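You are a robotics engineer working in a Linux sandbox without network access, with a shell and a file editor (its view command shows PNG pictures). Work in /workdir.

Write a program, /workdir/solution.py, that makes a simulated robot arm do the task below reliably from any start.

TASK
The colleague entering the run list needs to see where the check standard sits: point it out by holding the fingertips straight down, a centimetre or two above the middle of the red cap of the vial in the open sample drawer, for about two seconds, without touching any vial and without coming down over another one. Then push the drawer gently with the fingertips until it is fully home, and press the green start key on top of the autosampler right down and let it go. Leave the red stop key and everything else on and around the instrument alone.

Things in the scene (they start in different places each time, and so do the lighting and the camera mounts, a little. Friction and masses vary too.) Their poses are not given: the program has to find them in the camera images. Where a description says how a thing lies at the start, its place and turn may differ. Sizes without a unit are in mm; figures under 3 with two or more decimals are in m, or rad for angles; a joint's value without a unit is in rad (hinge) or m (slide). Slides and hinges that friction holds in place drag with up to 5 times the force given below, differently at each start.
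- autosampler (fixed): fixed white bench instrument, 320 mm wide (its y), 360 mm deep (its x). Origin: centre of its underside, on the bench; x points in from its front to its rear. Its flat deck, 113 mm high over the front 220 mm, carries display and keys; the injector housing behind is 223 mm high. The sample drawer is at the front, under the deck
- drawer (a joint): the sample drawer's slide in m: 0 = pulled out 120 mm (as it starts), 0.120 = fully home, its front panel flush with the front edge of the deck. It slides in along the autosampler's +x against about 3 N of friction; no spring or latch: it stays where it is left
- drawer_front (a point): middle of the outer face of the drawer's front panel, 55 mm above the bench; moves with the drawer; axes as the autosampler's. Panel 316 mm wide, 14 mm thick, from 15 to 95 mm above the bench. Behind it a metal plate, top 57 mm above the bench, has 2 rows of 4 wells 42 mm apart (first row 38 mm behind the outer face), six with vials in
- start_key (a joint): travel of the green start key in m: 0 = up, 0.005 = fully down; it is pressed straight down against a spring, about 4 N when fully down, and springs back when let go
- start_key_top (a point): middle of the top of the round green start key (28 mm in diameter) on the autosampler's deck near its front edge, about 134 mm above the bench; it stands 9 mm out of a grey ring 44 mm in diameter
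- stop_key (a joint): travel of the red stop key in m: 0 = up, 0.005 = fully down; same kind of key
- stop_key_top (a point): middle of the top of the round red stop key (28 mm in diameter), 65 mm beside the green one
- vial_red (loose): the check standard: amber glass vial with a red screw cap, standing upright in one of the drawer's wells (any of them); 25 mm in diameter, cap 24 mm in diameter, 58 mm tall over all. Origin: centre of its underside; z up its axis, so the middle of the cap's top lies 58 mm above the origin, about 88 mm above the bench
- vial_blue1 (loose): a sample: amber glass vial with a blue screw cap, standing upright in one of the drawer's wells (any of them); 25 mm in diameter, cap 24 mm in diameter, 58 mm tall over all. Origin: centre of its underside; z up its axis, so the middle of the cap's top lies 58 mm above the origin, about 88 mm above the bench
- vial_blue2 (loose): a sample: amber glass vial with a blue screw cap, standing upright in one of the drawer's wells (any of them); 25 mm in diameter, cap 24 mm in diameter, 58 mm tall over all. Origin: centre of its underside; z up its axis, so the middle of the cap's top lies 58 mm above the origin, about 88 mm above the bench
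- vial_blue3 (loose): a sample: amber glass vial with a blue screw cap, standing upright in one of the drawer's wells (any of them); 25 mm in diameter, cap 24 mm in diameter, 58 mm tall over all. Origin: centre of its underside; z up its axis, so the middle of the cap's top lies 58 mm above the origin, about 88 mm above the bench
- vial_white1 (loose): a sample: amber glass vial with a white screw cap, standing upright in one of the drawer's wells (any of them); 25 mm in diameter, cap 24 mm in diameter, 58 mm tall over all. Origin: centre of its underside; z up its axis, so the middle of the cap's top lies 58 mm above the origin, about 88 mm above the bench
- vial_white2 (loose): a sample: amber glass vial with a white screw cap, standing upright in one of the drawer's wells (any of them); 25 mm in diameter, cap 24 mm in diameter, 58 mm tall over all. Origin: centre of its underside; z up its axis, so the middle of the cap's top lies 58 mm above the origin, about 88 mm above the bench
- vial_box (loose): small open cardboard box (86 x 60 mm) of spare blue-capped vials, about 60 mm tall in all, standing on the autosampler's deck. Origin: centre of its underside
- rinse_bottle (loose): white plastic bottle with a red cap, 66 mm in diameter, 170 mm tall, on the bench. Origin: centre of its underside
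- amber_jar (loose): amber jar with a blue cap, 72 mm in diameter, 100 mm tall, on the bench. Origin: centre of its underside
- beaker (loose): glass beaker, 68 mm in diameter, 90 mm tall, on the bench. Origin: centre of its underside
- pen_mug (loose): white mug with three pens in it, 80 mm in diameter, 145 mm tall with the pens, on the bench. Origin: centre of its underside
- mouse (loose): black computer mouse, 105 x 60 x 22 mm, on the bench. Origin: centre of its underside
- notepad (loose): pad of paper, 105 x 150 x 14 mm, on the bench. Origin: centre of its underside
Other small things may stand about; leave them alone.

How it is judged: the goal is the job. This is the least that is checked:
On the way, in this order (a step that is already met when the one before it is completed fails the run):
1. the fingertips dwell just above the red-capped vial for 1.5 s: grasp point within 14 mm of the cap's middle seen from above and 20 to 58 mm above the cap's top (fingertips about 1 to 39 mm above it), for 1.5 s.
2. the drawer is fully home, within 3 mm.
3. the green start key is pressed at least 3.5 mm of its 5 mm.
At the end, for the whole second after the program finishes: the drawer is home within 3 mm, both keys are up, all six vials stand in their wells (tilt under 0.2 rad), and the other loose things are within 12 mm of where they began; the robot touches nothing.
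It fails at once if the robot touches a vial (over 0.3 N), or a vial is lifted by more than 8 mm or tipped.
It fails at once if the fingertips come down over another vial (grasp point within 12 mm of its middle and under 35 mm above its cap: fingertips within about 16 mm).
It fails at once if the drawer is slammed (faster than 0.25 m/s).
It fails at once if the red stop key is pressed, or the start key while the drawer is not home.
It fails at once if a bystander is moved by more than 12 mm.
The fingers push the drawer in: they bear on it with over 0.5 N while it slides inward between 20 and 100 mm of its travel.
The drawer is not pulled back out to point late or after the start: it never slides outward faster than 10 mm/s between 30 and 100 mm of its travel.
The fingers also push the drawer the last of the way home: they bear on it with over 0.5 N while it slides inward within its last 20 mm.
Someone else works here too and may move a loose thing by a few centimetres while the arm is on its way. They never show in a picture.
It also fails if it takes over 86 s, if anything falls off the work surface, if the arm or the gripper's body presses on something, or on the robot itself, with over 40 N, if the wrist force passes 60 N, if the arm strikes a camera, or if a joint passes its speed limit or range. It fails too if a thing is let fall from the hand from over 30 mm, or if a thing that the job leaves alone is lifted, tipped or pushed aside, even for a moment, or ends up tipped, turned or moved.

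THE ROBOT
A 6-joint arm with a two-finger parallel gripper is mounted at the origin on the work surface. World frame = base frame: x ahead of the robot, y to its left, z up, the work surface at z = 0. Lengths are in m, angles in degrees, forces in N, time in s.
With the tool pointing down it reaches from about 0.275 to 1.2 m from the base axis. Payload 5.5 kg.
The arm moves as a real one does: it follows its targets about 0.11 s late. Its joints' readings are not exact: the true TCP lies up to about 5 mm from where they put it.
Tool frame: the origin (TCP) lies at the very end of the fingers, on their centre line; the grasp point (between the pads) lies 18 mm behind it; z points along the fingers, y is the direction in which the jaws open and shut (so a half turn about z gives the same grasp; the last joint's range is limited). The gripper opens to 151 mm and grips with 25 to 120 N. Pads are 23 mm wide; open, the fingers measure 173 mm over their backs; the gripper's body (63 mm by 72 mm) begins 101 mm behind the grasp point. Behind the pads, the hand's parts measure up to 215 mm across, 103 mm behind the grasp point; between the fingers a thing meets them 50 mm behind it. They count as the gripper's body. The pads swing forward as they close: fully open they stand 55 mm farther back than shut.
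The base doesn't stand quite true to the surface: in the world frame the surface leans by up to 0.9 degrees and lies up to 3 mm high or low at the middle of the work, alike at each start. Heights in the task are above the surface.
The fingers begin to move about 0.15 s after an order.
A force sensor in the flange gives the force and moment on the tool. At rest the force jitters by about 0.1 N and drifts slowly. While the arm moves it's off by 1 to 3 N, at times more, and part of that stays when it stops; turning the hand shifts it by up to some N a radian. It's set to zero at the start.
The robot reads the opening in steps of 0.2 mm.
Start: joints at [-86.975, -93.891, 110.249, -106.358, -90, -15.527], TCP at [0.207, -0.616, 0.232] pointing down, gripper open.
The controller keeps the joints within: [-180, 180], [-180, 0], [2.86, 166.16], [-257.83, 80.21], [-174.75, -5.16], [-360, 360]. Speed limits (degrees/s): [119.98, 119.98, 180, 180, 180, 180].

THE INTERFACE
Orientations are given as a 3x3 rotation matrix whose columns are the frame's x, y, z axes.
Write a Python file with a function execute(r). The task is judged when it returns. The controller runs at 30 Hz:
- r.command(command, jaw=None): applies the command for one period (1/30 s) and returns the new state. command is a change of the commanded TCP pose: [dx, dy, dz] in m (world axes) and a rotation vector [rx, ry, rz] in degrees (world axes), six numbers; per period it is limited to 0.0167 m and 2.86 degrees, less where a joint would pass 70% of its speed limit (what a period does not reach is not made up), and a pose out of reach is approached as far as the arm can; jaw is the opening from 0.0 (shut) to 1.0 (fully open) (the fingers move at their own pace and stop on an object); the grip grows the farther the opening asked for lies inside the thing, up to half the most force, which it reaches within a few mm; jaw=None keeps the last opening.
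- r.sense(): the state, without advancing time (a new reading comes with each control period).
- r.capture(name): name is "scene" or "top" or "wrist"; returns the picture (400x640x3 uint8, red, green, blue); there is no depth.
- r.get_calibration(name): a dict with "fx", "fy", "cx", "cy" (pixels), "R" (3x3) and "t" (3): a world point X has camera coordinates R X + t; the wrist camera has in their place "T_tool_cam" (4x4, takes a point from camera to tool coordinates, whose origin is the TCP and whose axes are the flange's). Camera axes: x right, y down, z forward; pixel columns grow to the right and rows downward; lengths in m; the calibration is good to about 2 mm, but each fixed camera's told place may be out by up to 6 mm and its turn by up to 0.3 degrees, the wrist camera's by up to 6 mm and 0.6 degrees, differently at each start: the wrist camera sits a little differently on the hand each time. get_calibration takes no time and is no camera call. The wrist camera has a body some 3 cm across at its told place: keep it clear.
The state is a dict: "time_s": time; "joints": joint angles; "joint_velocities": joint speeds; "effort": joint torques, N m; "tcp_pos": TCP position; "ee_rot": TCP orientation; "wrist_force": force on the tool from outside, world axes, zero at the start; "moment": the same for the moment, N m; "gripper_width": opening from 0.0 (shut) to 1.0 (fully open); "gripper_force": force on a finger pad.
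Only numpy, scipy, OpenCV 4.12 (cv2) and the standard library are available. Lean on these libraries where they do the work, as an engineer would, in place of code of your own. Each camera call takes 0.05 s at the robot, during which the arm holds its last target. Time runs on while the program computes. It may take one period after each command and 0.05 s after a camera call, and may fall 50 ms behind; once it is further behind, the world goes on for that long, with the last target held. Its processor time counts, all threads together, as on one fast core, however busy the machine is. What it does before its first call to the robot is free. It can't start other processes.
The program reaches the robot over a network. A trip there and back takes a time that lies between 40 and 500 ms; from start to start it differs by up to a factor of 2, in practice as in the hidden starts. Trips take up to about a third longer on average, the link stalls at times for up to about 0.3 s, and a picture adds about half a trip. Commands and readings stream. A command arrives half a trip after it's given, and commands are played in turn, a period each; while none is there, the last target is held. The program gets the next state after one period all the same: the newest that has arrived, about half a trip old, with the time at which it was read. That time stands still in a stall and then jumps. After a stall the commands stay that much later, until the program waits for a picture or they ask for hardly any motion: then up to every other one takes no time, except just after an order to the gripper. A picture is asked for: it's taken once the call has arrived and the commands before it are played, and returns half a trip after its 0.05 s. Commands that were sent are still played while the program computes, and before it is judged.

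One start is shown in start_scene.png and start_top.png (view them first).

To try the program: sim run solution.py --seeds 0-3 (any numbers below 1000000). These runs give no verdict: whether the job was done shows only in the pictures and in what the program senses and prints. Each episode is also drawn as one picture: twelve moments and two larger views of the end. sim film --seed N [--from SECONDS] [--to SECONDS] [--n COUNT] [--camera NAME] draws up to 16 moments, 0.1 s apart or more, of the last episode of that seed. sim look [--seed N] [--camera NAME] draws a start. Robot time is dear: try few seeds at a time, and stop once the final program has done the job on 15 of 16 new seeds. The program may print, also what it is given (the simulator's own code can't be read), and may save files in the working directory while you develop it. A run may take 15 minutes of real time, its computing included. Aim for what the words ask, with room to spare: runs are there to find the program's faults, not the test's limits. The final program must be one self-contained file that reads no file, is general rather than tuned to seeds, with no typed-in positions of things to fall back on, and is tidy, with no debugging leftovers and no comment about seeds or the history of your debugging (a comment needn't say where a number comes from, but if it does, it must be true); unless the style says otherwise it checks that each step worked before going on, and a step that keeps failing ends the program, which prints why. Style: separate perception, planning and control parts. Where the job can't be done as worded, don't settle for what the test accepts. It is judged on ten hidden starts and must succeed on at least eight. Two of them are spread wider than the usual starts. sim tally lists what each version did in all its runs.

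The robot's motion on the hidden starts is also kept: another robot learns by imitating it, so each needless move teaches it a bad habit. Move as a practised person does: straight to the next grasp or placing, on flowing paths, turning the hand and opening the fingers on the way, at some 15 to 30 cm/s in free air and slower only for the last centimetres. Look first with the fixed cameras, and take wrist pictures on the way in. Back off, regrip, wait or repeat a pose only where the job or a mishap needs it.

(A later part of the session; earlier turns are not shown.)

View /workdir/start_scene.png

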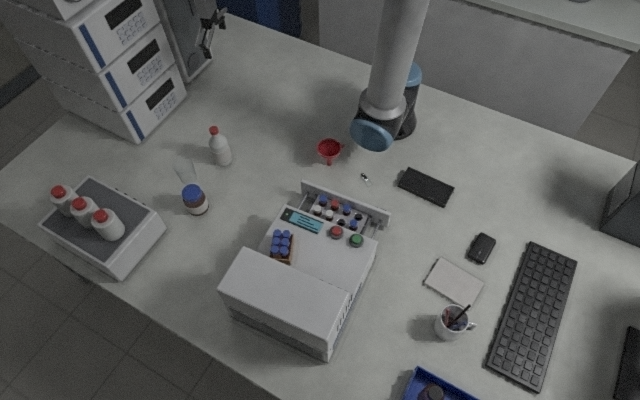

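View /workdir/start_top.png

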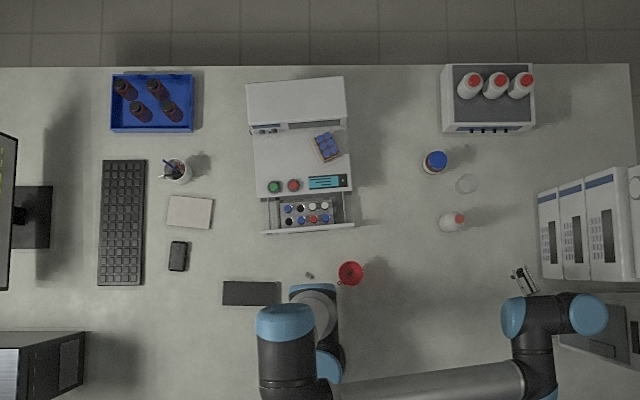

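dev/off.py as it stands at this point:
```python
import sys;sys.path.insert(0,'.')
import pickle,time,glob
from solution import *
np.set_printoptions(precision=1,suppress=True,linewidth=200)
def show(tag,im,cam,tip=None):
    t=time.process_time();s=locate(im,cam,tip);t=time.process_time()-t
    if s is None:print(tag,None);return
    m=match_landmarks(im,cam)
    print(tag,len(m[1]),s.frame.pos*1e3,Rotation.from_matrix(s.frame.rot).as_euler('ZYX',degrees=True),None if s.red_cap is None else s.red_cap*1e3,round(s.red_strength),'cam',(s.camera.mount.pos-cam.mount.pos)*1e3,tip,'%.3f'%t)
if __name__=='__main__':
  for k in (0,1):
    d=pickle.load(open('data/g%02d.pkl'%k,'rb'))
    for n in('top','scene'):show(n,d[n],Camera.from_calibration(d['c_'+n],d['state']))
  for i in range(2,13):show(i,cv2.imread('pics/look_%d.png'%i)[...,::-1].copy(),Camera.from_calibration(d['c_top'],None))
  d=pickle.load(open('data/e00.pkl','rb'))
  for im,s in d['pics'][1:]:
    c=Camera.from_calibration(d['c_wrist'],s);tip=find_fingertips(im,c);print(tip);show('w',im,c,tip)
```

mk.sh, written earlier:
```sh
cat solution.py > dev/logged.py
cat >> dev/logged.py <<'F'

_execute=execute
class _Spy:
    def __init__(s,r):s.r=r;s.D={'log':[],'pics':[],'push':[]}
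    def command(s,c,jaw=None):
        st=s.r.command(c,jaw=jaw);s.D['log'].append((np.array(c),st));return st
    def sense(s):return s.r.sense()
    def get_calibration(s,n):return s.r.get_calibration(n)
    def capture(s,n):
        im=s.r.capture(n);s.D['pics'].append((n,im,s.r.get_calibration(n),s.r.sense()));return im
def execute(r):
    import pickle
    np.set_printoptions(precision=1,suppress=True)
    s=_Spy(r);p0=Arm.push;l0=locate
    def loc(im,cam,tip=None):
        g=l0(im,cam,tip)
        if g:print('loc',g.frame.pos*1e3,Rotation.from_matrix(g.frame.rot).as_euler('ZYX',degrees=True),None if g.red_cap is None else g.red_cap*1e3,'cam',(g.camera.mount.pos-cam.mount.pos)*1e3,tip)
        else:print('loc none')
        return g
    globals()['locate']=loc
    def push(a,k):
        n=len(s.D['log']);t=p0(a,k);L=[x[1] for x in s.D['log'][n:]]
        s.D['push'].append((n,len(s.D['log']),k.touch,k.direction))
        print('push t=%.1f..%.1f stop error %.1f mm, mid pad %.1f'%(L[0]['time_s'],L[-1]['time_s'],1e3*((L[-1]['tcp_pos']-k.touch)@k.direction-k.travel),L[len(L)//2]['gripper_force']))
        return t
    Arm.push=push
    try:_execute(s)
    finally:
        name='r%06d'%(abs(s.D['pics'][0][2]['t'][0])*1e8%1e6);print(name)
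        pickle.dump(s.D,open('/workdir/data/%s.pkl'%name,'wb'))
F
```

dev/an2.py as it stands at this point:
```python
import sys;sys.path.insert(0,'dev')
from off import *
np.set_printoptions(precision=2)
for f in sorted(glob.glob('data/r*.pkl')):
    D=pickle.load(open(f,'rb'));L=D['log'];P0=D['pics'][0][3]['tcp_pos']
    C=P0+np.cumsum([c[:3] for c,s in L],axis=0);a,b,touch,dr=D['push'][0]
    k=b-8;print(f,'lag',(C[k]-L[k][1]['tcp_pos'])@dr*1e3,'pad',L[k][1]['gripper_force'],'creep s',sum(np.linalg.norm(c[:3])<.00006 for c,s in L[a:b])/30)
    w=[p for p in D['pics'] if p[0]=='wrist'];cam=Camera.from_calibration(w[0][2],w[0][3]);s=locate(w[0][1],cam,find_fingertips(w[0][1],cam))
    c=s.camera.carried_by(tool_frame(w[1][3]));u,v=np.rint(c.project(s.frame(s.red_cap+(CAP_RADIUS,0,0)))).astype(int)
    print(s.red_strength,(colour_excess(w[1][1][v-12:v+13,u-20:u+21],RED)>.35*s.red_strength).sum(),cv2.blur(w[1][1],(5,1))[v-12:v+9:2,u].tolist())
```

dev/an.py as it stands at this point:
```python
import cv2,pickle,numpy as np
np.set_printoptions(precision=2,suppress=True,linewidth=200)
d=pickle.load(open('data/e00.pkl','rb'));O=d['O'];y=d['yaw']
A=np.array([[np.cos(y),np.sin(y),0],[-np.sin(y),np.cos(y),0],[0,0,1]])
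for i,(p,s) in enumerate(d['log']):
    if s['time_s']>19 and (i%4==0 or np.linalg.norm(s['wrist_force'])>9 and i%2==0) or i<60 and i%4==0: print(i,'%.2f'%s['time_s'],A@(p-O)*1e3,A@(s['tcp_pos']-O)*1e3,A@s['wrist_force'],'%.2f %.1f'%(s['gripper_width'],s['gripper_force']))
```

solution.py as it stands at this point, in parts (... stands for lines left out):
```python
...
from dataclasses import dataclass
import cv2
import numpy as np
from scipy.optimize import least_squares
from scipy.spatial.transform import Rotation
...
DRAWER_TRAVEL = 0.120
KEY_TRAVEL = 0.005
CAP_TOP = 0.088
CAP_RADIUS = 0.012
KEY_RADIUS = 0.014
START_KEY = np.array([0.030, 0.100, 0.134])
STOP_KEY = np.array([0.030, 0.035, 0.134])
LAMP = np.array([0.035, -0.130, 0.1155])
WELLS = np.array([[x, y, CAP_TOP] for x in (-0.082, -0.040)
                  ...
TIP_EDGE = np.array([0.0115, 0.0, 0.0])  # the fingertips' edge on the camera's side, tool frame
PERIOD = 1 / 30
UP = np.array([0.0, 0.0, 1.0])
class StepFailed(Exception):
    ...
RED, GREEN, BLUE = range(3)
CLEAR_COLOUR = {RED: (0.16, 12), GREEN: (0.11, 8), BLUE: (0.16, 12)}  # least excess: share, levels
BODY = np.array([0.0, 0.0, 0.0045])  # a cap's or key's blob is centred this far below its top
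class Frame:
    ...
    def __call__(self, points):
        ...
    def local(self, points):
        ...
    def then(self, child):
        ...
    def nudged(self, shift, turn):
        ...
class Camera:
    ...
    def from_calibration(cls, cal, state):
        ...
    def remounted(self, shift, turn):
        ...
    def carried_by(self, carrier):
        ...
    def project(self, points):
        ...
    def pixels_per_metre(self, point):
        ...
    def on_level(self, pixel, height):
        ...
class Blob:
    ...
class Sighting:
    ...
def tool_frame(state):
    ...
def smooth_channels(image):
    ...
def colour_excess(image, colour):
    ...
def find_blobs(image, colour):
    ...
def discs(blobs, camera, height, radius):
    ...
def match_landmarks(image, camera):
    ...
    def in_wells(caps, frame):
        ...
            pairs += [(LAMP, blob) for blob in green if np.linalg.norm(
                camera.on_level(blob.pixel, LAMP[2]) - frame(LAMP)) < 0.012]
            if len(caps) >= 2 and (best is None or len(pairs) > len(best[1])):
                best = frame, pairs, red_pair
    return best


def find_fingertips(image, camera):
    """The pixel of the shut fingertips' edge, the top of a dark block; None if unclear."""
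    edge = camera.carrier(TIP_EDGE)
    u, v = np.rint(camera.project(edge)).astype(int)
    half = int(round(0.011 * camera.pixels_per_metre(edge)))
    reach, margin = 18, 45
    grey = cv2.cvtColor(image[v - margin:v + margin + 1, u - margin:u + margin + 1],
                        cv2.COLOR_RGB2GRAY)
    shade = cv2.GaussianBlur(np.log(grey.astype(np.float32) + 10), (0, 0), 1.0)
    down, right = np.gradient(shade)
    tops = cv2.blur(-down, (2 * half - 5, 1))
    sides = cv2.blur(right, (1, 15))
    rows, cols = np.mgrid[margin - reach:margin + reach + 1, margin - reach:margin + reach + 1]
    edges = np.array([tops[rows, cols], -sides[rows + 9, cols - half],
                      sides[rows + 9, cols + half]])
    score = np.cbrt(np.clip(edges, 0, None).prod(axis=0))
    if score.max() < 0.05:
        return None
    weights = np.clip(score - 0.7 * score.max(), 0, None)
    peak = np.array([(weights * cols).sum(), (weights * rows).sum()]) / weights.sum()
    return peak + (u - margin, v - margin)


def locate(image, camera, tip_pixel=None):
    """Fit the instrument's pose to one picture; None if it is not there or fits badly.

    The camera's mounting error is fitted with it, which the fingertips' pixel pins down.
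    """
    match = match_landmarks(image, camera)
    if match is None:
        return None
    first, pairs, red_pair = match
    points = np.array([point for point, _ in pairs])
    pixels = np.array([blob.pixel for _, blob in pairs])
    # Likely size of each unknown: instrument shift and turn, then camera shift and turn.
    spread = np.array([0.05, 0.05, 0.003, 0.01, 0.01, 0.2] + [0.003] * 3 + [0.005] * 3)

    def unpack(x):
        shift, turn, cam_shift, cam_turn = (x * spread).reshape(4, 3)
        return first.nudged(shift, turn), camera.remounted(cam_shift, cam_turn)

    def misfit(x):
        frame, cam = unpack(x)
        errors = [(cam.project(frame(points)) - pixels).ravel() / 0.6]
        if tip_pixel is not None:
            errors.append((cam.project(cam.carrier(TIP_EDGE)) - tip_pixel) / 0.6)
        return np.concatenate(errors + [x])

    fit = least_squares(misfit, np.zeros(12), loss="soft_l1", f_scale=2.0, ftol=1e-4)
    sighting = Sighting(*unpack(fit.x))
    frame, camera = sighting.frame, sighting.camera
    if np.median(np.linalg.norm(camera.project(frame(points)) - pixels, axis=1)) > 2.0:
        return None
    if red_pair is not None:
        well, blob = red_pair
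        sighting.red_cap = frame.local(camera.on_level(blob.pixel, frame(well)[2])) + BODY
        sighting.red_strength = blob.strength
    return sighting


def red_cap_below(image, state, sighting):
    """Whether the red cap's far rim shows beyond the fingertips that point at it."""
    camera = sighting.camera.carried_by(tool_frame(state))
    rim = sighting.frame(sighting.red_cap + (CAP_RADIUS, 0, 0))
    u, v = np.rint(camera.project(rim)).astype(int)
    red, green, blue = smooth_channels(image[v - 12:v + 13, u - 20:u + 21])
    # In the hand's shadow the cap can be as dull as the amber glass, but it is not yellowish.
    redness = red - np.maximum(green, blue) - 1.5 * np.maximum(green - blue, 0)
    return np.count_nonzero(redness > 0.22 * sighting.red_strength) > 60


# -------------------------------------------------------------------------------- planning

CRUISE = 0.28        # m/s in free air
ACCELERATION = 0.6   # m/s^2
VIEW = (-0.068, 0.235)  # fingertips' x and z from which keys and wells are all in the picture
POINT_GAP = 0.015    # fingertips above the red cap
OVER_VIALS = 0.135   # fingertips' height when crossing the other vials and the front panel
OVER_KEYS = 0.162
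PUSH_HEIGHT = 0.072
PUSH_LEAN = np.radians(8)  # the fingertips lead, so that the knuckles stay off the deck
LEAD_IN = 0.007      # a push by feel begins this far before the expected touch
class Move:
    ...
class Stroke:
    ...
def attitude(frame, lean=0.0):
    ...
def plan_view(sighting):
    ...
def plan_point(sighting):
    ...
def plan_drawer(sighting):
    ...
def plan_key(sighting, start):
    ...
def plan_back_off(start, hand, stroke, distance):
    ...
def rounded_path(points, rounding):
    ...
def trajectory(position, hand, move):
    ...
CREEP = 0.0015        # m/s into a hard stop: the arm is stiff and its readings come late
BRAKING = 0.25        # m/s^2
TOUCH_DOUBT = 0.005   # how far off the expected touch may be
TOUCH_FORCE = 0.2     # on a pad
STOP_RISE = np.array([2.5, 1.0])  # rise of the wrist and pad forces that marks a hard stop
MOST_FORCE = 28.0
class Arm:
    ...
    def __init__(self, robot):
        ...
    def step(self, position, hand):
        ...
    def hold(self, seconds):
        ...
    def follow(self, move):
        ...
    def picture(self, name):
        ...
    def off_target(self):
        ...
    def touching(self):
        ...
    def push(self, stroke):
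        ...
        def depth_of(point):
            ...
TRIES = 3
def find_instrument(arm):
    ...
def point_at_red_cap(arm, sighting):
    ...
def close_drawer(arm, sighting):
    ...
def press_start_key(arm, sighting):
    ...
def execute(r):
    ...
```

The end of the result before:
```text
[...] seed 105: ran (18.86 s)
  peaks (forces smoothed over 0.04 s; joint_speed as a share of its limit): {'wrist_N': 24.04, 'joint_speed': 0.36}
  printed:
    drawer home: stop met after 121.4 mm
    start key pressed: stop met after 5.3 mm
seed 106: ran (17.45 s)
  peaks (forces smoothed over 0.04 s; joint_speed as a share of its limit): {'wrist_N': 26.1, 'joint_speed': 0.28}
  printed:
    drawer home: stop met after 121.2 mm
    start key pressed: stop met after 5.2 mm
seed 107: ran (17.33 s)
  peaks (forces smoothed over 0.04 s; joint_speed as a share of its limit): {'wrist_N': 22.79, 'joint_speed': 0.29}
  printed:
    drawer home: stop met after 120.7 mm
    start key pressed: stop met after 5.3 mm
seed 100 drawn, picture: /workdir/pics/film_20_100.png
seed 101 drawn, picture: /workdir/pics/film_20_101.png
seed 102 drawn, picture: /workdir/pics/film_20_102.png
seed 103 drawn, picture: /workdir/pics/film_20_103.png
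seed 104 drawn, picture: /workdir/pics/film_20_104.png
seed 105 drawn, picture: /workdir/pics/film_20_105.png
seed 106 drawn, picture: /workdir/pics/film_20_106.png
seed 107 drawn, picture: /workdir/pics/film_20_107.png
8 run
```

```bash
cd /workdir; sim run solution.py --seeds 108-115 | grep -v drawn; for s in $(seq 100 115); do p=$(sim film --seed $s --from 5.9 --to 6.4 --n 2 --camera wrist | awk '{print $NF}'); cp $p data/dw_$s.png; done; python3 - <<'E'
import cv2,glob,numpy as np
print(cv2.imread('data/dw_100.png').shape)
ends=[cv2.resize(cv2.imread(glob.glob('pics/film_*_%d.png'%s)[0])[675:],(640,240)) for s in range(100,116)]+[np.zeros((240,640,3),'u1')]*2
cv2.imwrite('pics/b.png',np.vstack([np.hstack(ends[i*3:i*3+3]) for i in range(6)]))
d=[cv2.imread('data/dw_%d.png'%s) for s in range(100,116)]
d=[cv2.resize(x,(640,int(640*x.shape[0]/x.shape[1]))) for x in d];d+=[d[0]*0]*2
cv2.imwrite('pics/a.png',np.vstack([np.hstack(d[i*3:i*3+3]) for i in range(6)]))
E
sim tally
```

View /workdir/pics/a.png

View /workdir/pics/b.png

```text
seed 108: ran (18.02 s)
  peaks (forces smoothed over 0.04 s; joint_speed as a share of its limit): {'wrist_N': 16.7, 'joint_speed': 0.3}
  printed:
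    drawer home: stop met after 120.5 mm
    start key pressed: stop met after 5.4 mm
seed 109: ran (17.57 s)
  peaks (forces smoothed over 0.04 s; joint_speed as a share of its limit): {'wrist_N': 17.68, 'joint_speed': 0.29}
  printed:
    drawer home: stop met after 120.4 mm
    start key pressed: stop met after 5.2 mm
seed 110: ran (17.42 s)
  peaks (forces smoothed over 0.04 s; joint_speed as a share of its limit): {'wrist_N': 21.73, 'joint_speed': 0.28}
  printed:
    drawer home: stop met after 121.1 mm
    start key pressed: stop met after 5.4 mm
seed 111: ran (17.63 s)
  peaks (forces smoothed over 0.04 s; joint_speed as a share of its limit): {'wrist_N': 17.05, 'joint_speed': 0.28}
  printed:
    drawer home: stop met after 121.3 mm
    start key pressed: stop met after 5.4 mm
seed 112: ran (18.42 s)
  peaks (forces smoothed over 0.04 s; joint_speed as a share of its limit): {'wrist_N': 26.53, 'joint_speed': 0.35}
  printed:
    drawer home: stop met after 120.8 mm
    start key pressed: stop met after 5.3 mm
seed 113: ran (16.87 s)
  peaks (forces smoothed over 0.04 s; joint_speed as a share of its limit): {'wrist_N': 22.61, 'joint_speed': 0.29}
  printed:
    drawer home: stop met after 120.3 mm
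    start key pressed: stop met after 5.3 mm
seed 114: ran (17.07 s)
  peaks (forces smoothed over 0.04 s; joint_speed as a share of its limit): {'wrist_N': 16.2, 'joint_speed': 0.29}
  printed:
    drawer home: stop met after 121.2 mm
    start key pressed: stop met after 5.3 mm
seed 115: ran (17.05 s)
  peaks (forces smoothed over 0.04 s; joint_speed as a share of its limit): {'wrist_N': 22.23, 'joint_speed': 0.29}
  printed:
    drawer home: stop met after 120.2 mm
    start key pressed: stop met after 5.2 mm
8 run
(450, 1200, 3)
version 1, dev/grab.py: 2 runs, on seeds 0-1; peak wrist force 0 N, highest fall 0 mm, largest shift of a thing to be left alone 0 mm
version 2, dev/explore.py: 1 runs, on seeds 1; peak wrist force 0 N, highest fall 0 mm, largest shift of a thing to be left alone 0 mm
version 3, dev/explore.py: 1 runs, on seeds 1; peak wrist force 60 N, highest fall 0 mm, largest shift of a thing to be left alone 0 mm
version 4, dev/explore.py: 1 runs, on seeds 0; peak wrist force 32 N, highest fall 0 mm, largest shift of a thing to be left alone 0 mm
version 5, dev/logged.py: 3 runs, on seeds 2-4; peak wrist force 33 N, highest fall 0 mm, largest shift of a thing to be left alone 0 mm
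version 6, dev/reach.py: 1 runs, on seeds 5; peak wrist force 3 N, highest fall 0 mm, largest shift of a thing to be left alone 0 mm
version 7, dev/logged.py: 3 runs, on seeds 6-8; peak wrist force 28 N, highest fall 0 mm, largest shift of a thing to be left alone 0 mm
version 8, solution.py as it stands: 16 runs, on seeds 100-115; peak wrist force 26 N, highest fall 0 mm, largest shift of a thing to be left alone 0 mm
```

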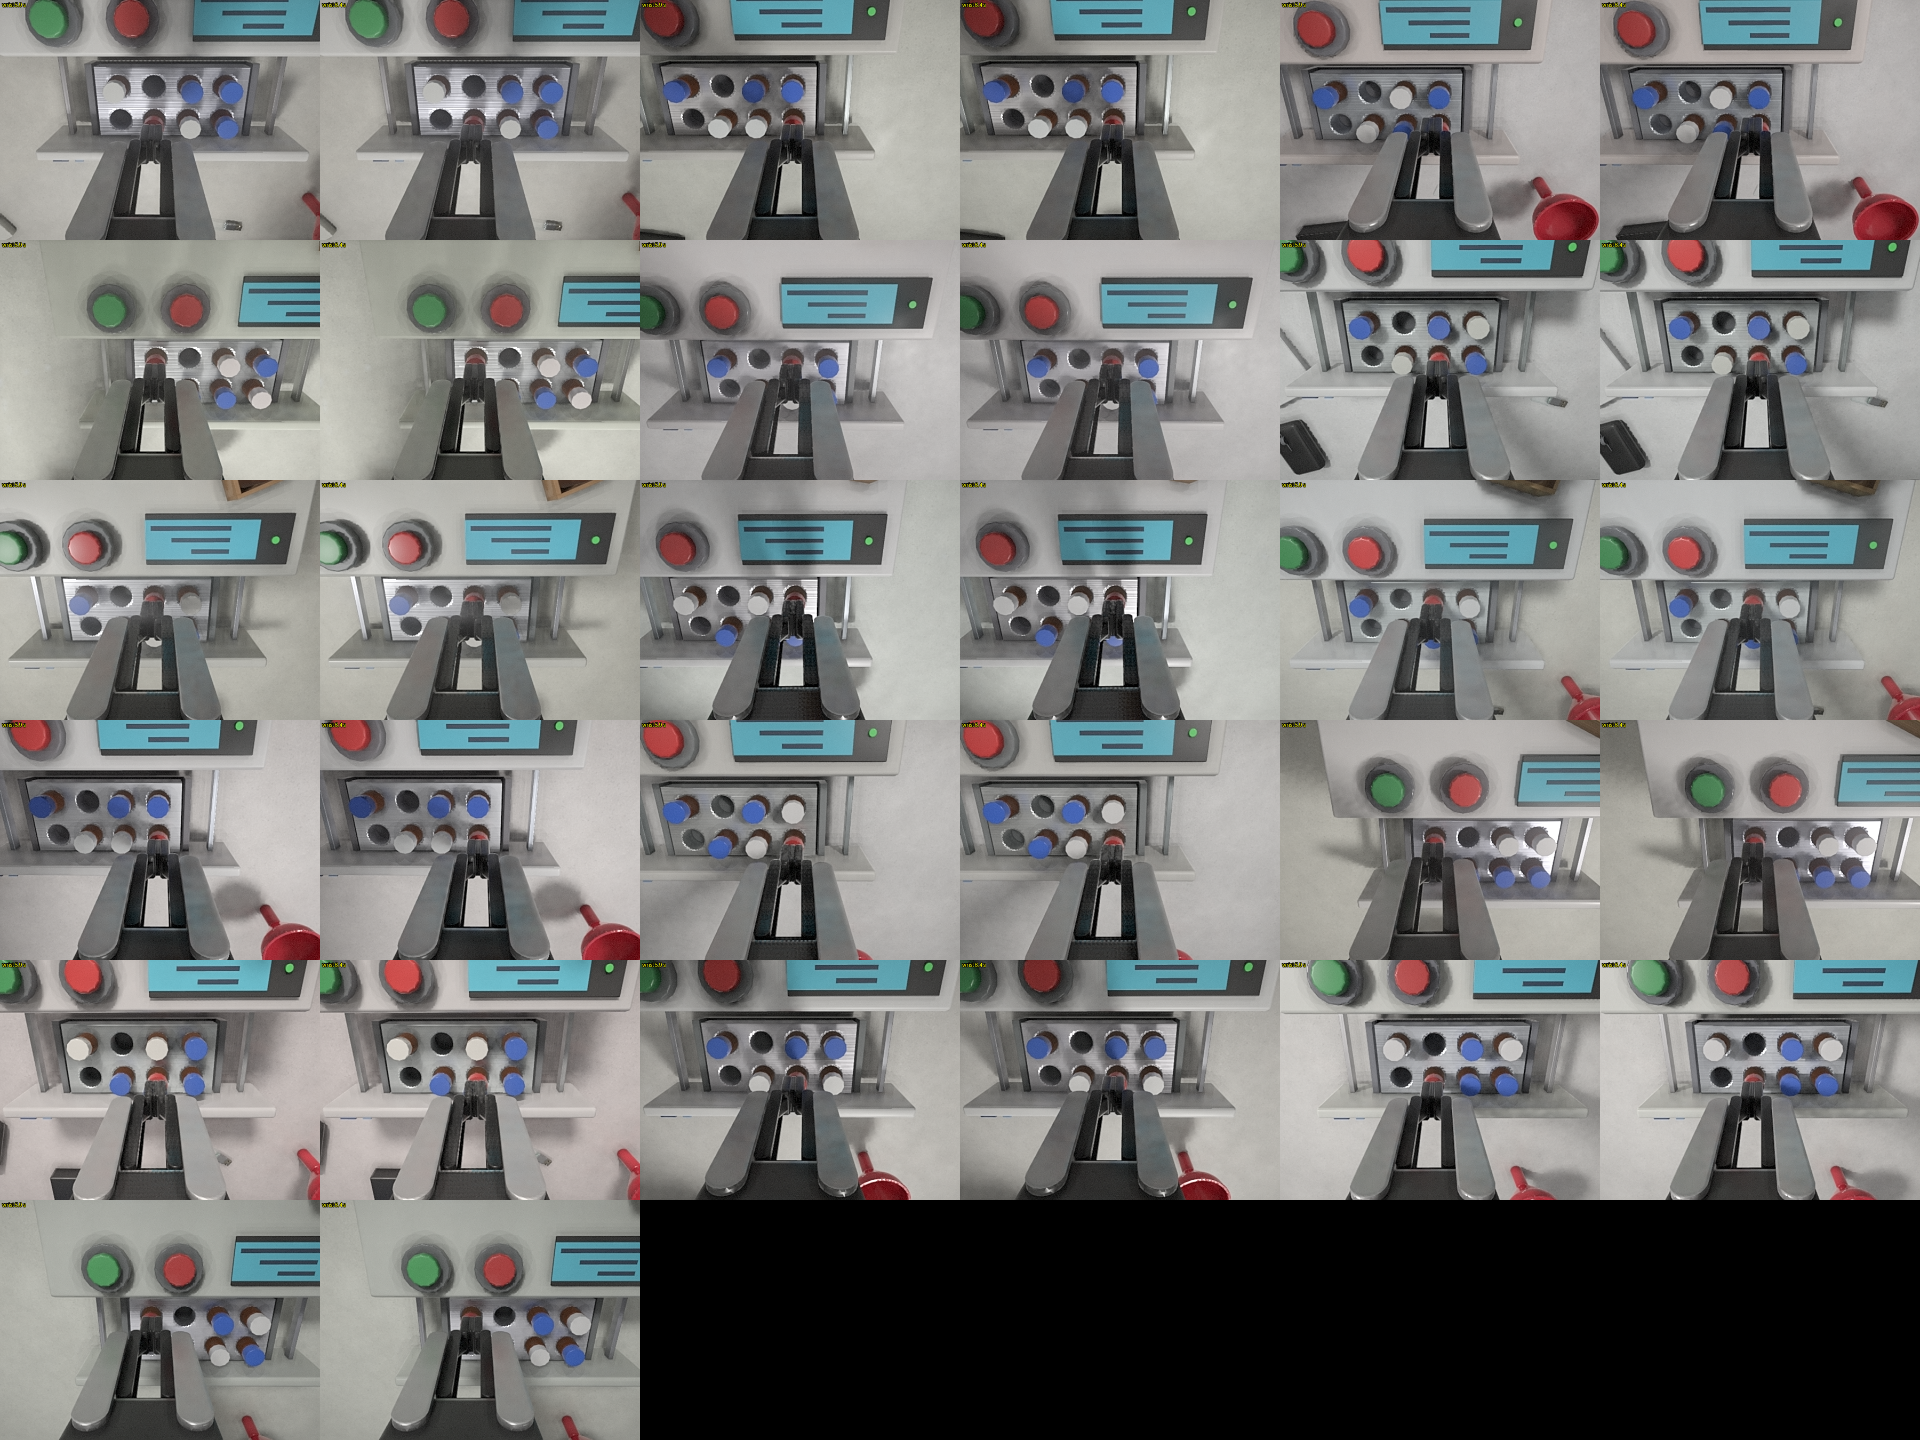

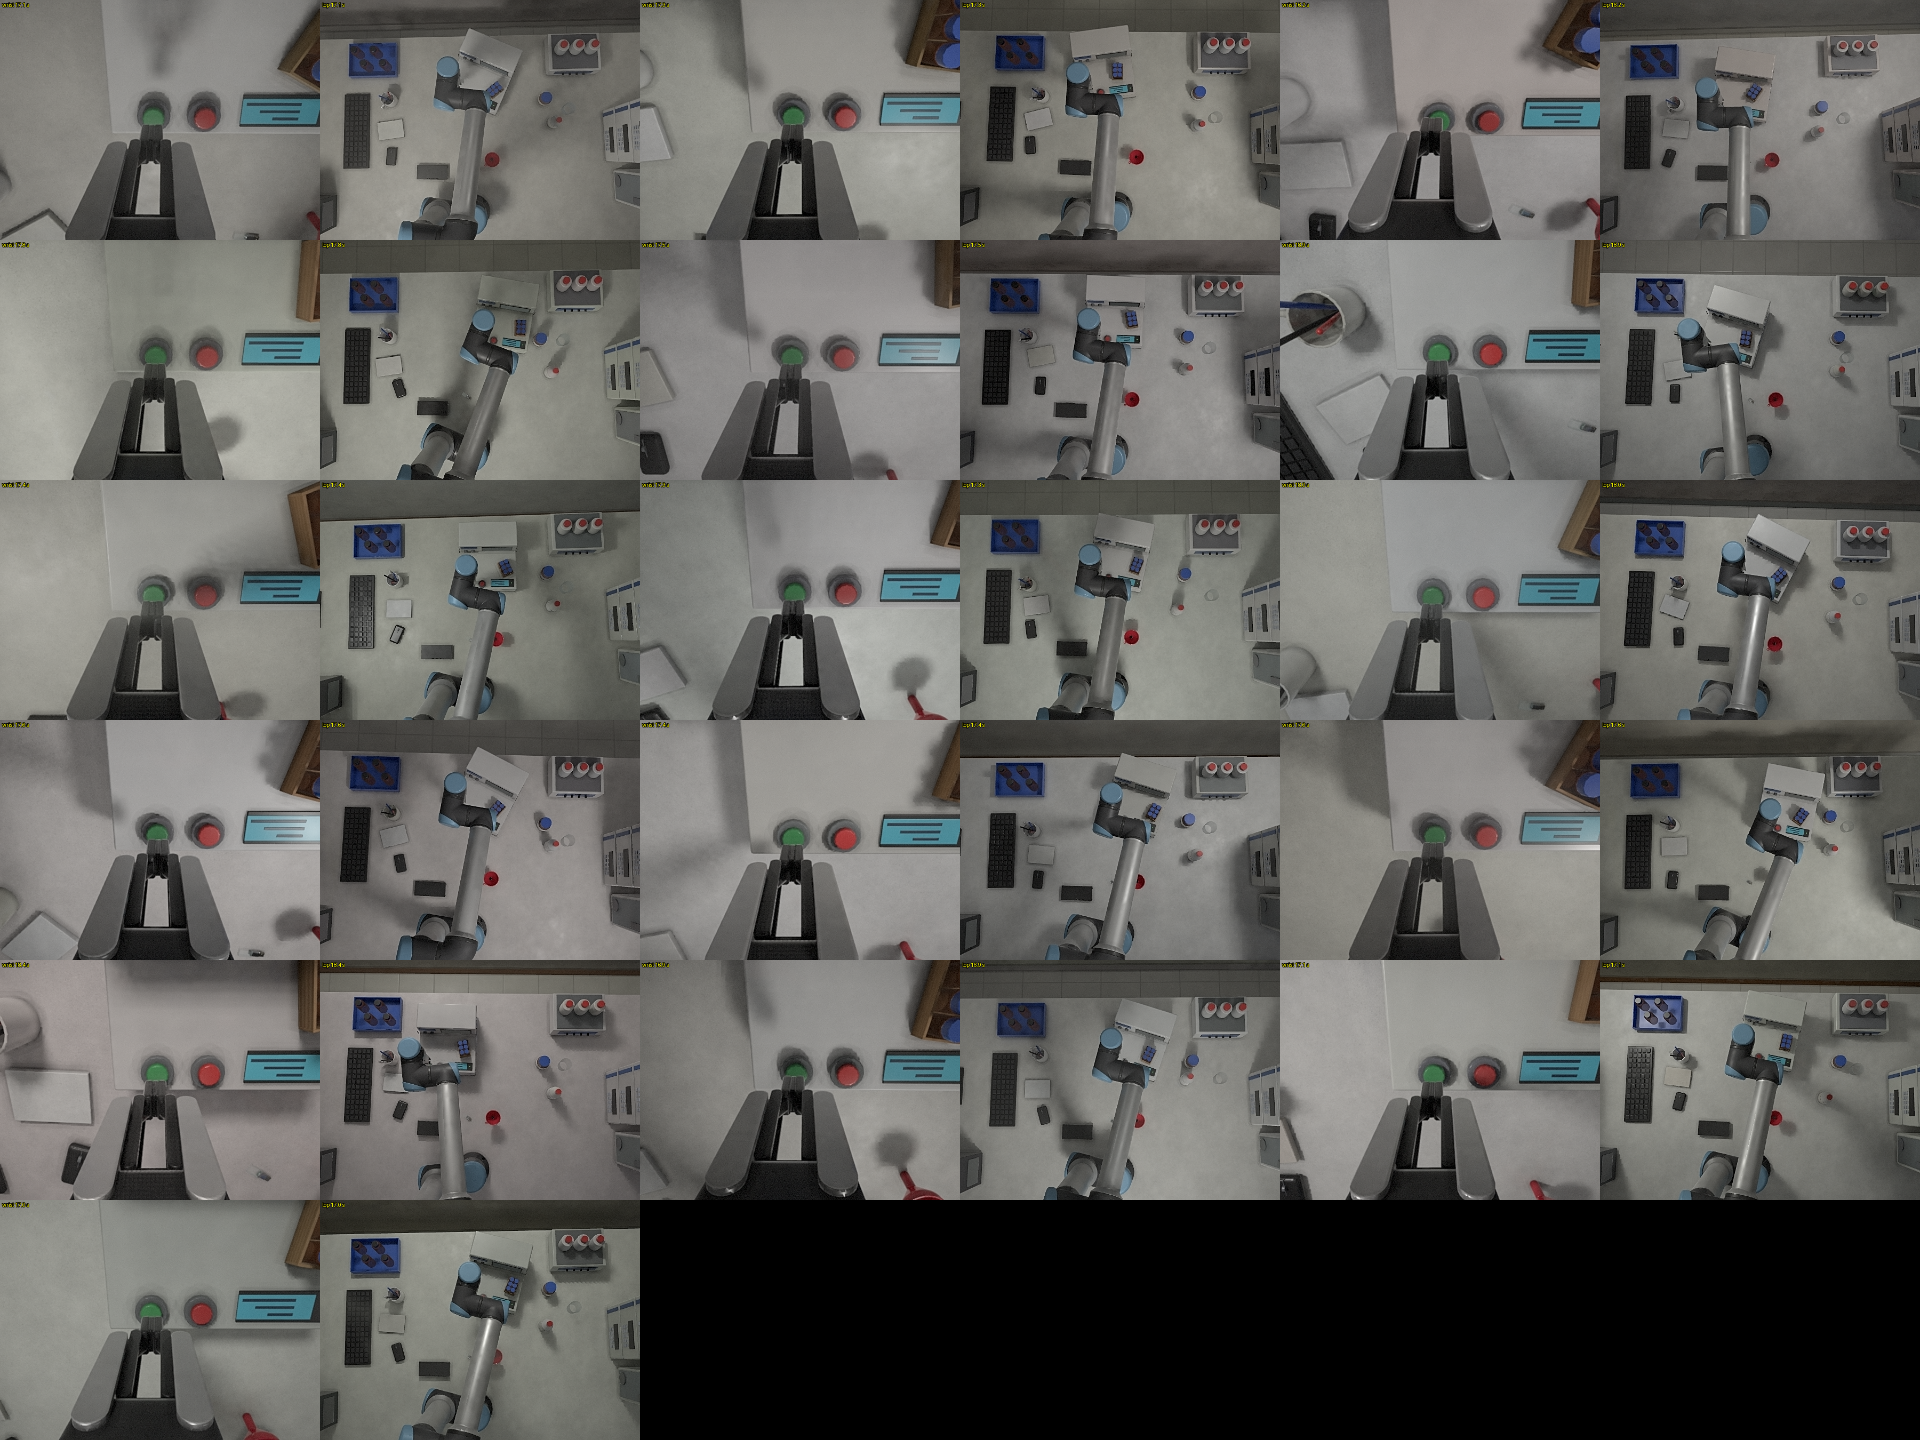

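```bash
cd /workdir; python3 - <<'E'
import cv2,numpy as np
cv2.imwrite('pics/a.png',np.hstack([cv2.resize(cv2.imread('data/dw_%d.png'%s)[160:310,215:365],None,fx=4,fy=4,interpolation=cv2.INTER_CUBIC) for s in (102,113,107)]))
E
sh dev/mk.sh; sim run dev/logged.py --seeds 102; sim run dev/logged.py --seeds 113
```

View /workdir/pics/a.png

```text
seed 102: ran (16.17 s)
  peaks (forces smoothed over 0.04 s; joint_speed as a share of its limit): {'wrist_N': 22.8, 'joint_speed': 0.33}
  printed:
    loc [549.1  82.1   0.2] [-10.2   0.   -0. ] [-82.2 -63.2  88. ] cam [ 0.  -0.  -0.2] None
    loc [558.4  76.2  -1.8] [-10.5   0.1  -0.2] [-81.9 -63.1  88. ] cam [ 8.7 -7.1  0.4] [319.8 219.5]
    push t=8.1..10.6 stop error -13.1 mm, mid pad 5.0
    drawer home: stop met after 119.6 mm
    push t=12.1..13.7 stop error -4.4 mm, mid pad 0.9
    start key pressed: stop met after 5.4 mm
    r085183
seed 102 drawn, picture: /workdir/pics/film_29_102.png
1 run
seed 113: ran (16.87 s)
  peaks (forces smoothed over 0.04 s; joint_speed as a share of its limit): {'wrist_N': 22.61, 'joint_speed': 0.29}
  printed:
    loc [581.7 -62.4   0.1] [-18.4   0.   -0. ] [-82.4 -21.2  88. ] cam [ 0.   0.  -0.1] None
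    loc [581.4 -69.7   2.5] [-18.8   0.1  -0.3] [-82.  -20.9  88. ] cam [-1.  -4.2  1.9] [314.6 204. ]
    push t=8.0..11.0 stop error -5.5 mm, mid pad 4.8
    drawer home: stop met after 120.3 mm
    push t=12.4..14.3 stop error -0.3 mm, mid pad 0.6
    start key pressed: stop met after 5.3 mm
    r921021
seed 113 drawn, picture: /workdir/pics/film_30_113.png
1 run
```

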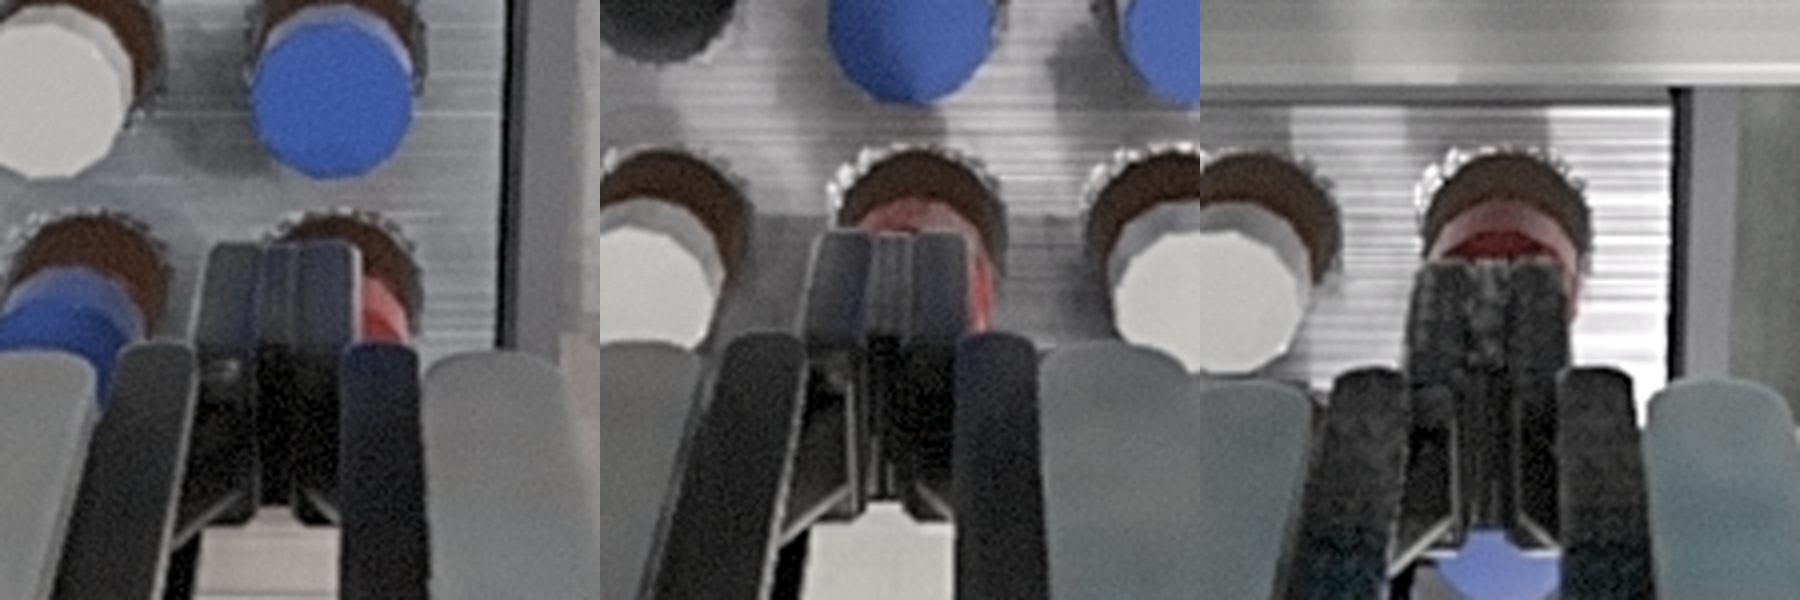

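```bash
cd /workdir; cat > dev/tips.py <<'E'
import sys;sys.path.insert(0,'dev')
from off import *
T=[]
items=[]
for f in sorted(glob.glob('data/r*.pkl')):
    D=pickle.load(open(f,'rb'));w=[p for p in D['pics'] if p[0]=='wrist'];items.append((f[5:12],w[0][1],Camera.from_calibration(w[0][2],w[0][3])))
d=pickle.load(open('data/e00.pkl','rb'));items.append(('e',d['pics'][1][0],Camera.from_calibration(d['c_wrist'],d['pics'][1][1])))
for n,im,c in items:
    tip=find_fingertips(im,c);print(n,tip)
    a=cv2.resize(im[170:400,236:376],None,fx=2.7,fy=2.7,interpolation=cv2.INTER_CUBIC)
    if tip is not None:cv2.circle(a,tuple(((tip-(236,170)+.5)*2.7).astype(int)),3,(255,255,0),-1)
    cv2.putText(a,n,(5,15),0,.5,(255,255,0));T.append(a)
T+=[T[0]*0]*(-len(T)%5)
cv2.imwrite('pics/a.png',np.vstack([np.hstack(T[i:i+5]) for i in range(0,len(T),5)])[...,::-1])
E
python3 dev/tips.py
```

View /workdir/pics/a.png

```text
r048045 [307.8 205.9]
r085183 [319.8 219.5]
r290424 [305.3 207.9]
r410929 [305.8 206.7]
r451069 [310.6 207.7]
r921021 [314.6 204. ]
r930674 [308.  201.6]
r987499 [310.6 211.5]
e [310.3 211.9]
```

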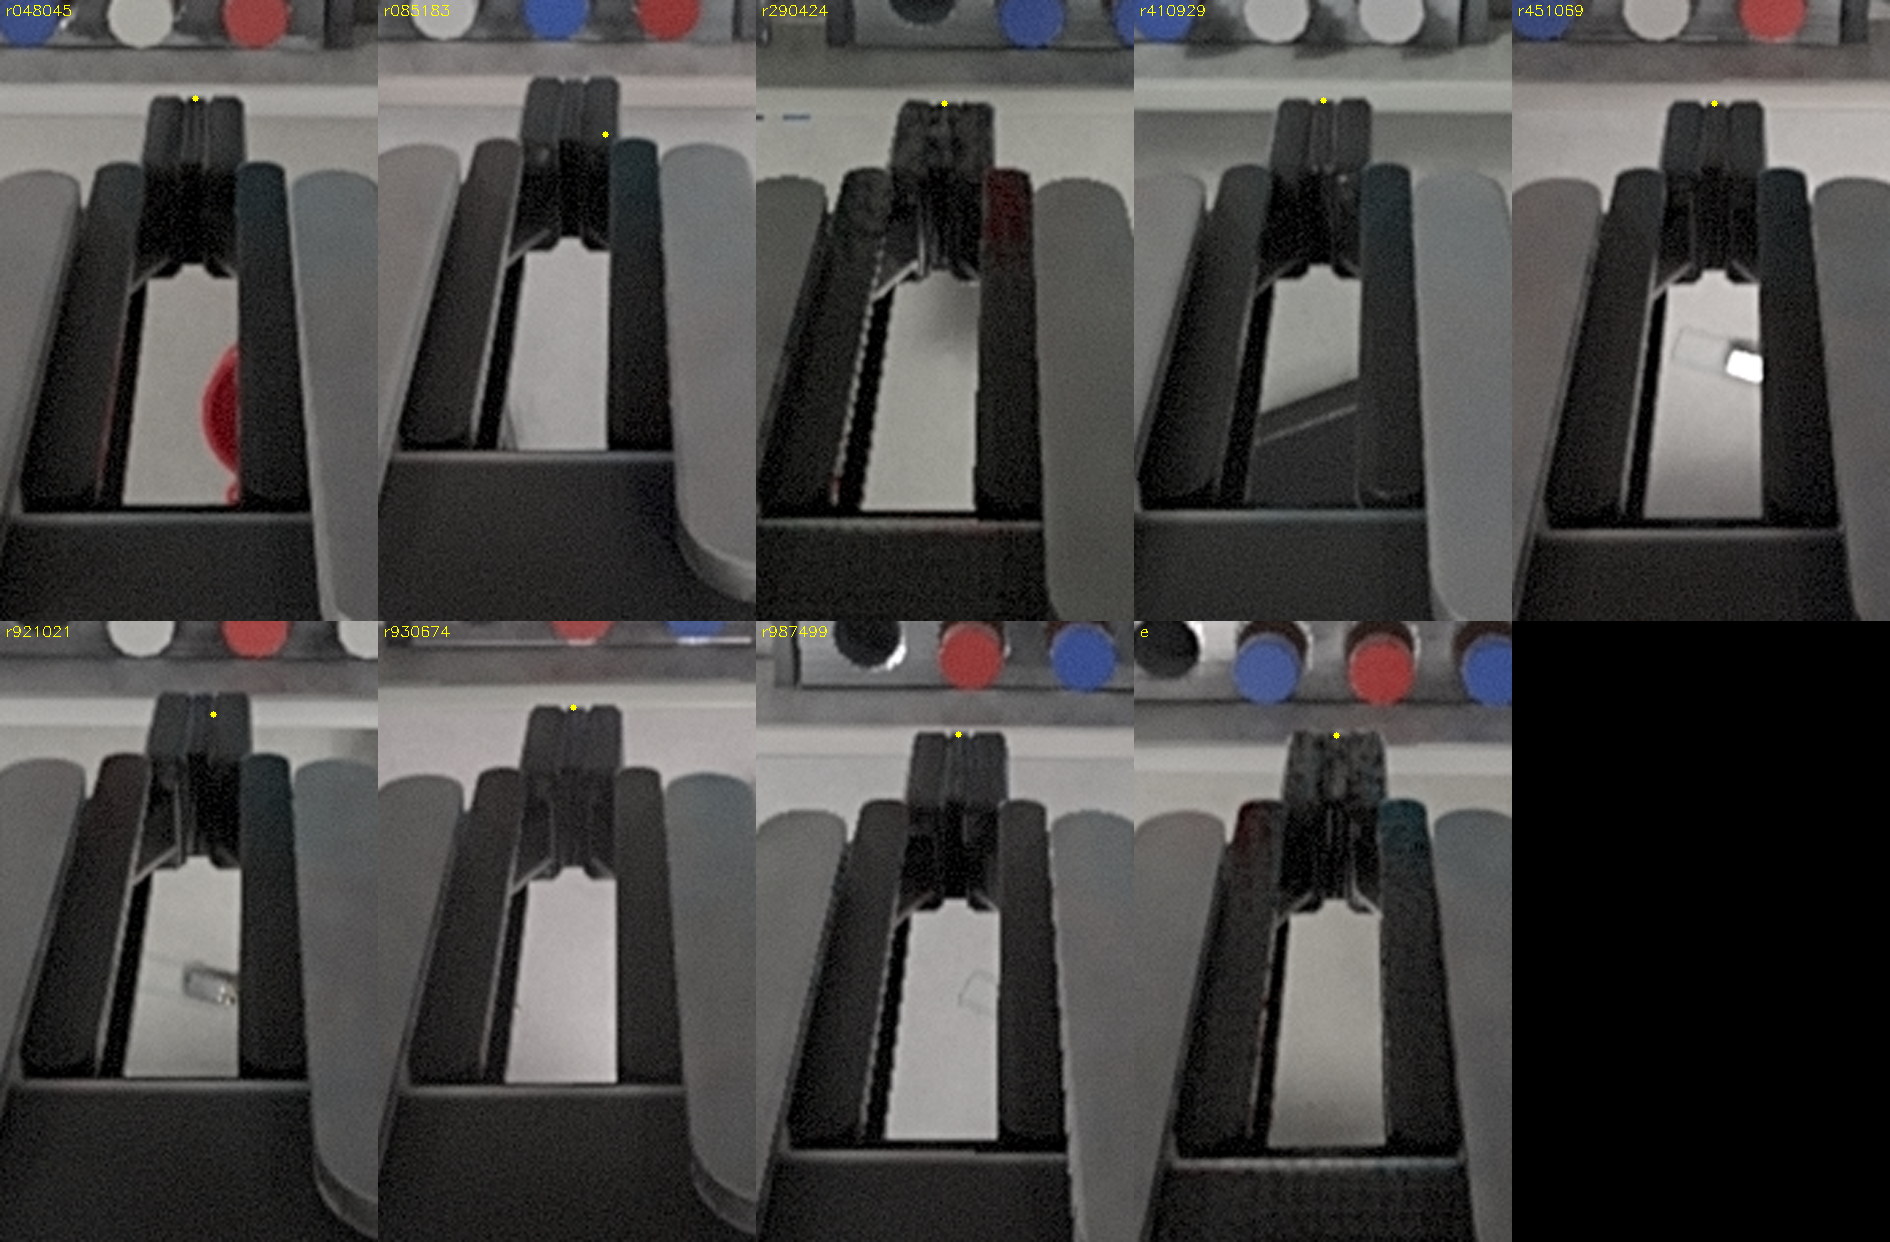

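```bash
cd /workdir; python3 - <<'E'
s=open('solution.py').read()
a=s.index('def find_fingertips');b=s.index('def locate(')
s=s[:a]+'''def find_fingertips(image, camera):
    """The pixel of the shut fingertips' edge; None if unclear.

    The tips are a dark block that has a brighter background above it and on both sides.
    """
    edge = camera.carrier(TIP_EDGE)
    u, v = np.rint(camera.project(edge)).astype(int)
    half = int(round(0.011 * camera.pixels_per_metre(edge)))
    reach = 15  # pixels: as far as the camera's mounting error can shift the tips
    grey = cv2.cvtColor(image, cv2.COLOR_RGB2GRAY).astype(np.float32)
    across, along = cv2.blur(grey, (2 * half - 5, 3)), cv2.blur(grey, (3, 15))
    rows, cols = np.mgrid[v - reach:v + reach + 1, u - reach:u + reach + 1]
    contrasts = np.array([
        across[rows - 2, cols] - across[rows + 2, cols],
        along[rows + 9, cols - half - 2] - along[rows + 9, cols - half + 2],
        along[rows + 9, cols + half + 2] - along[rows + 9, cols + half - 2]])
    score = np.cbrt(np.clip(contrasts, 0, None).prod(axis=0))
    best = score.argmax()
    near = np.hypot(rows - rows.flat[best], cols - cols.flat[best]) < 4
    if score.max() < max(20, 1.25 * score[~near].max()):
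        return None
    weights = near * np.clip(score - 0.7 * score.max(), 0, None)
    return np.array([(weights * cols).sum(), (weights * rows).sum()]) / weights.sum()


'''+s[b:]
a=s.index('def red_cap_below');b=s.index('# -------------------------------------------------------------------------------- planning')
s=s[:a]+'''def red_cap_below(image, state, sighting):
    """Whether the red cap's rim shows just beyond the fingertips, and they hide its middle."""
    camera = sighting.camera.carried_by(tool_frame(state))
    red, green, blue = smooth_channels(image)
    # In the hand's shadow the cap can be as dull as the amber glass, but it is not yellowish.
    redness = red - np.maximum(green, blue) - 1.5 * np.maximum(green - blue, 0)

    def red_share(offset):
        spot = camera.project(sighting.frame(sighting.red_cap + (offset, 0, 0)))
        u, v = np.rint(spot).astype(int)
        return np.mean(redness[v - 6:v + 7, u - 7:u + 8] > 0.22 * sighting.red_strength)

    return red_share(CAP_RADIUS) > 0.25 and red_share(-0.003) < 0.4


'''+s[b:]
s=s.replace("VIEW = (-0.068, 0.235)","VIEW = (-0.075, 0.235)")
open('solution.py','w').write(s)
E
python3 dev/tips.py
cat > dev/an4.py <<'E'
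import sys;sys.path.insert(0,'dev')
src=open('solution.py').read().replace("    if score.max() < max(20","    print('  score %.0f/%.0f'%(score.max(),score[~near].max()),end=' ')\n    if score.max() < max(20").replace("    return red_share(CAP","    print('shares %.2f %.2f'%(red_share(CAP_RADIUS),red_share(-.003)),end=' ')\n    return red_share(CAP")
exec(src);import glob,pickle
np.set_printoptions(precision=1,suppress=True)
for f in sorted(glob.glob('data/r*.pkl')):
    D=pickle.load(open(f,'rb'));w=[p for p in D['pics'] if p[0]=='wrist'];print(f[5:12],end='')
    cam=Camera.from_calibration(w[0][2],w[0][3]);tip=find_fingertips(w[0][1],cam);print(tip,end='');print(find_fingertips(w[1][1],cam),end=' ')
    s=locate(w[0][1],cam,tip);print(red_cap_below(w[1][1],w[1][3],s),'off',(s.frame.local(w[1][3]['tcp_pos'])-s.red_cap)*1e3,end=' ')
    print('stop errs',np.array([(D['log'][D['push'][0][1]-1][1]['tcp_pos']-s.frame([-.0115,0,.072]))@s.frame.rot[:,0],s.frame(START_KEY)[2]-.005-D['log'][D['push'][1][1]-1][1]['tcp_pos'][2]])*1e3)
d=pickle.load(open('data/e00.pkl','rb'))
for im,s in d['pics']:print(find_fingertips(im,Camera.from_calibration(d['c_wrist'],s)))
E
python3 dev/an4.py
```

```text
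r048045 [308.  205.7]
r085183 [307.3 199. ]
r290424 [305.4 207.6]
r410929 [305.9 206.2]
r451069 [310.7 207.4]
r921021 [310.1 196.5]
r930674 [308.1 201.5]
r987499 [310.6 211.6]
e [310.4 211.8]
r048045  score 98/19 [308.  205.7]  score 34/24 [309.3 206.8] shares 0.99 0.00 True off [ 0.  -0.1 14.8] stop errs [-0.5  0.9]
r085183  score 73/43 [307.3 199. ]  score 35/21 [320.6 219.6] shares 0.16 0.00 False off [13.3  8.1 13.1] stop errs [ 0.3 -3. ]
r290424  score 99/33 [305.4 207.6]  score 59/40 [305.3 209.5] shares 0.79 0.00 True off [ 0.1 -0.1 14.9] stop errs [-0.6  0.1]
r410929  score 68/26 [305.9 206.2]  score 44/14 [306.  206.8] shares 0.99 0.00 True off [ 0.2 -0.2 14.9] stop errs [0.1 0.4]
r451069  score 112/48 [310.7 207.4]  score 33/20 [311.6 209. ] shares 0.96 0.00 True off [-0.  -0.1 14.9] stop errs [-0.9  1.8]
r921021  score 77/22 [310.1 196.5]  score 26/20 [310.5 197.8] shares 0.46 0.00 True off [ 4.7  2.8 14.2] stop errs [-0.7  0.3]
r930674  score 101/42 [308.1 201.5]  score 22/18 None shares 0.99 0.00 True off [-0.1 -0.  14.9] stop errs [ 1.  -2.3]
r987499  score 95/32 [310.6 211.6]  score 38/28 [311.  212.8] shares 0.99 0.00 True off [-0.1 -0.  14.9] stop errs [-0.9 -1. ]
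  score 1/1 None
  score 66/30 [310.4 211.8]
  score 43/24 [310.4 211.5]
  score 48/25 [311.1 212.8]
  score 122/23 [309.8 210.8]
  score 100/31 [310.2 210.9]
  score 29/29 None
  score 101/33 [310.2 211.2]
  score 80/50 [309.9 219.2]
  score 17/6 None
  score 87/36 [310.1 211. ]
  score 16/12 None
  score 16/13 None
  score 42/23 [309.4 212. ]
```

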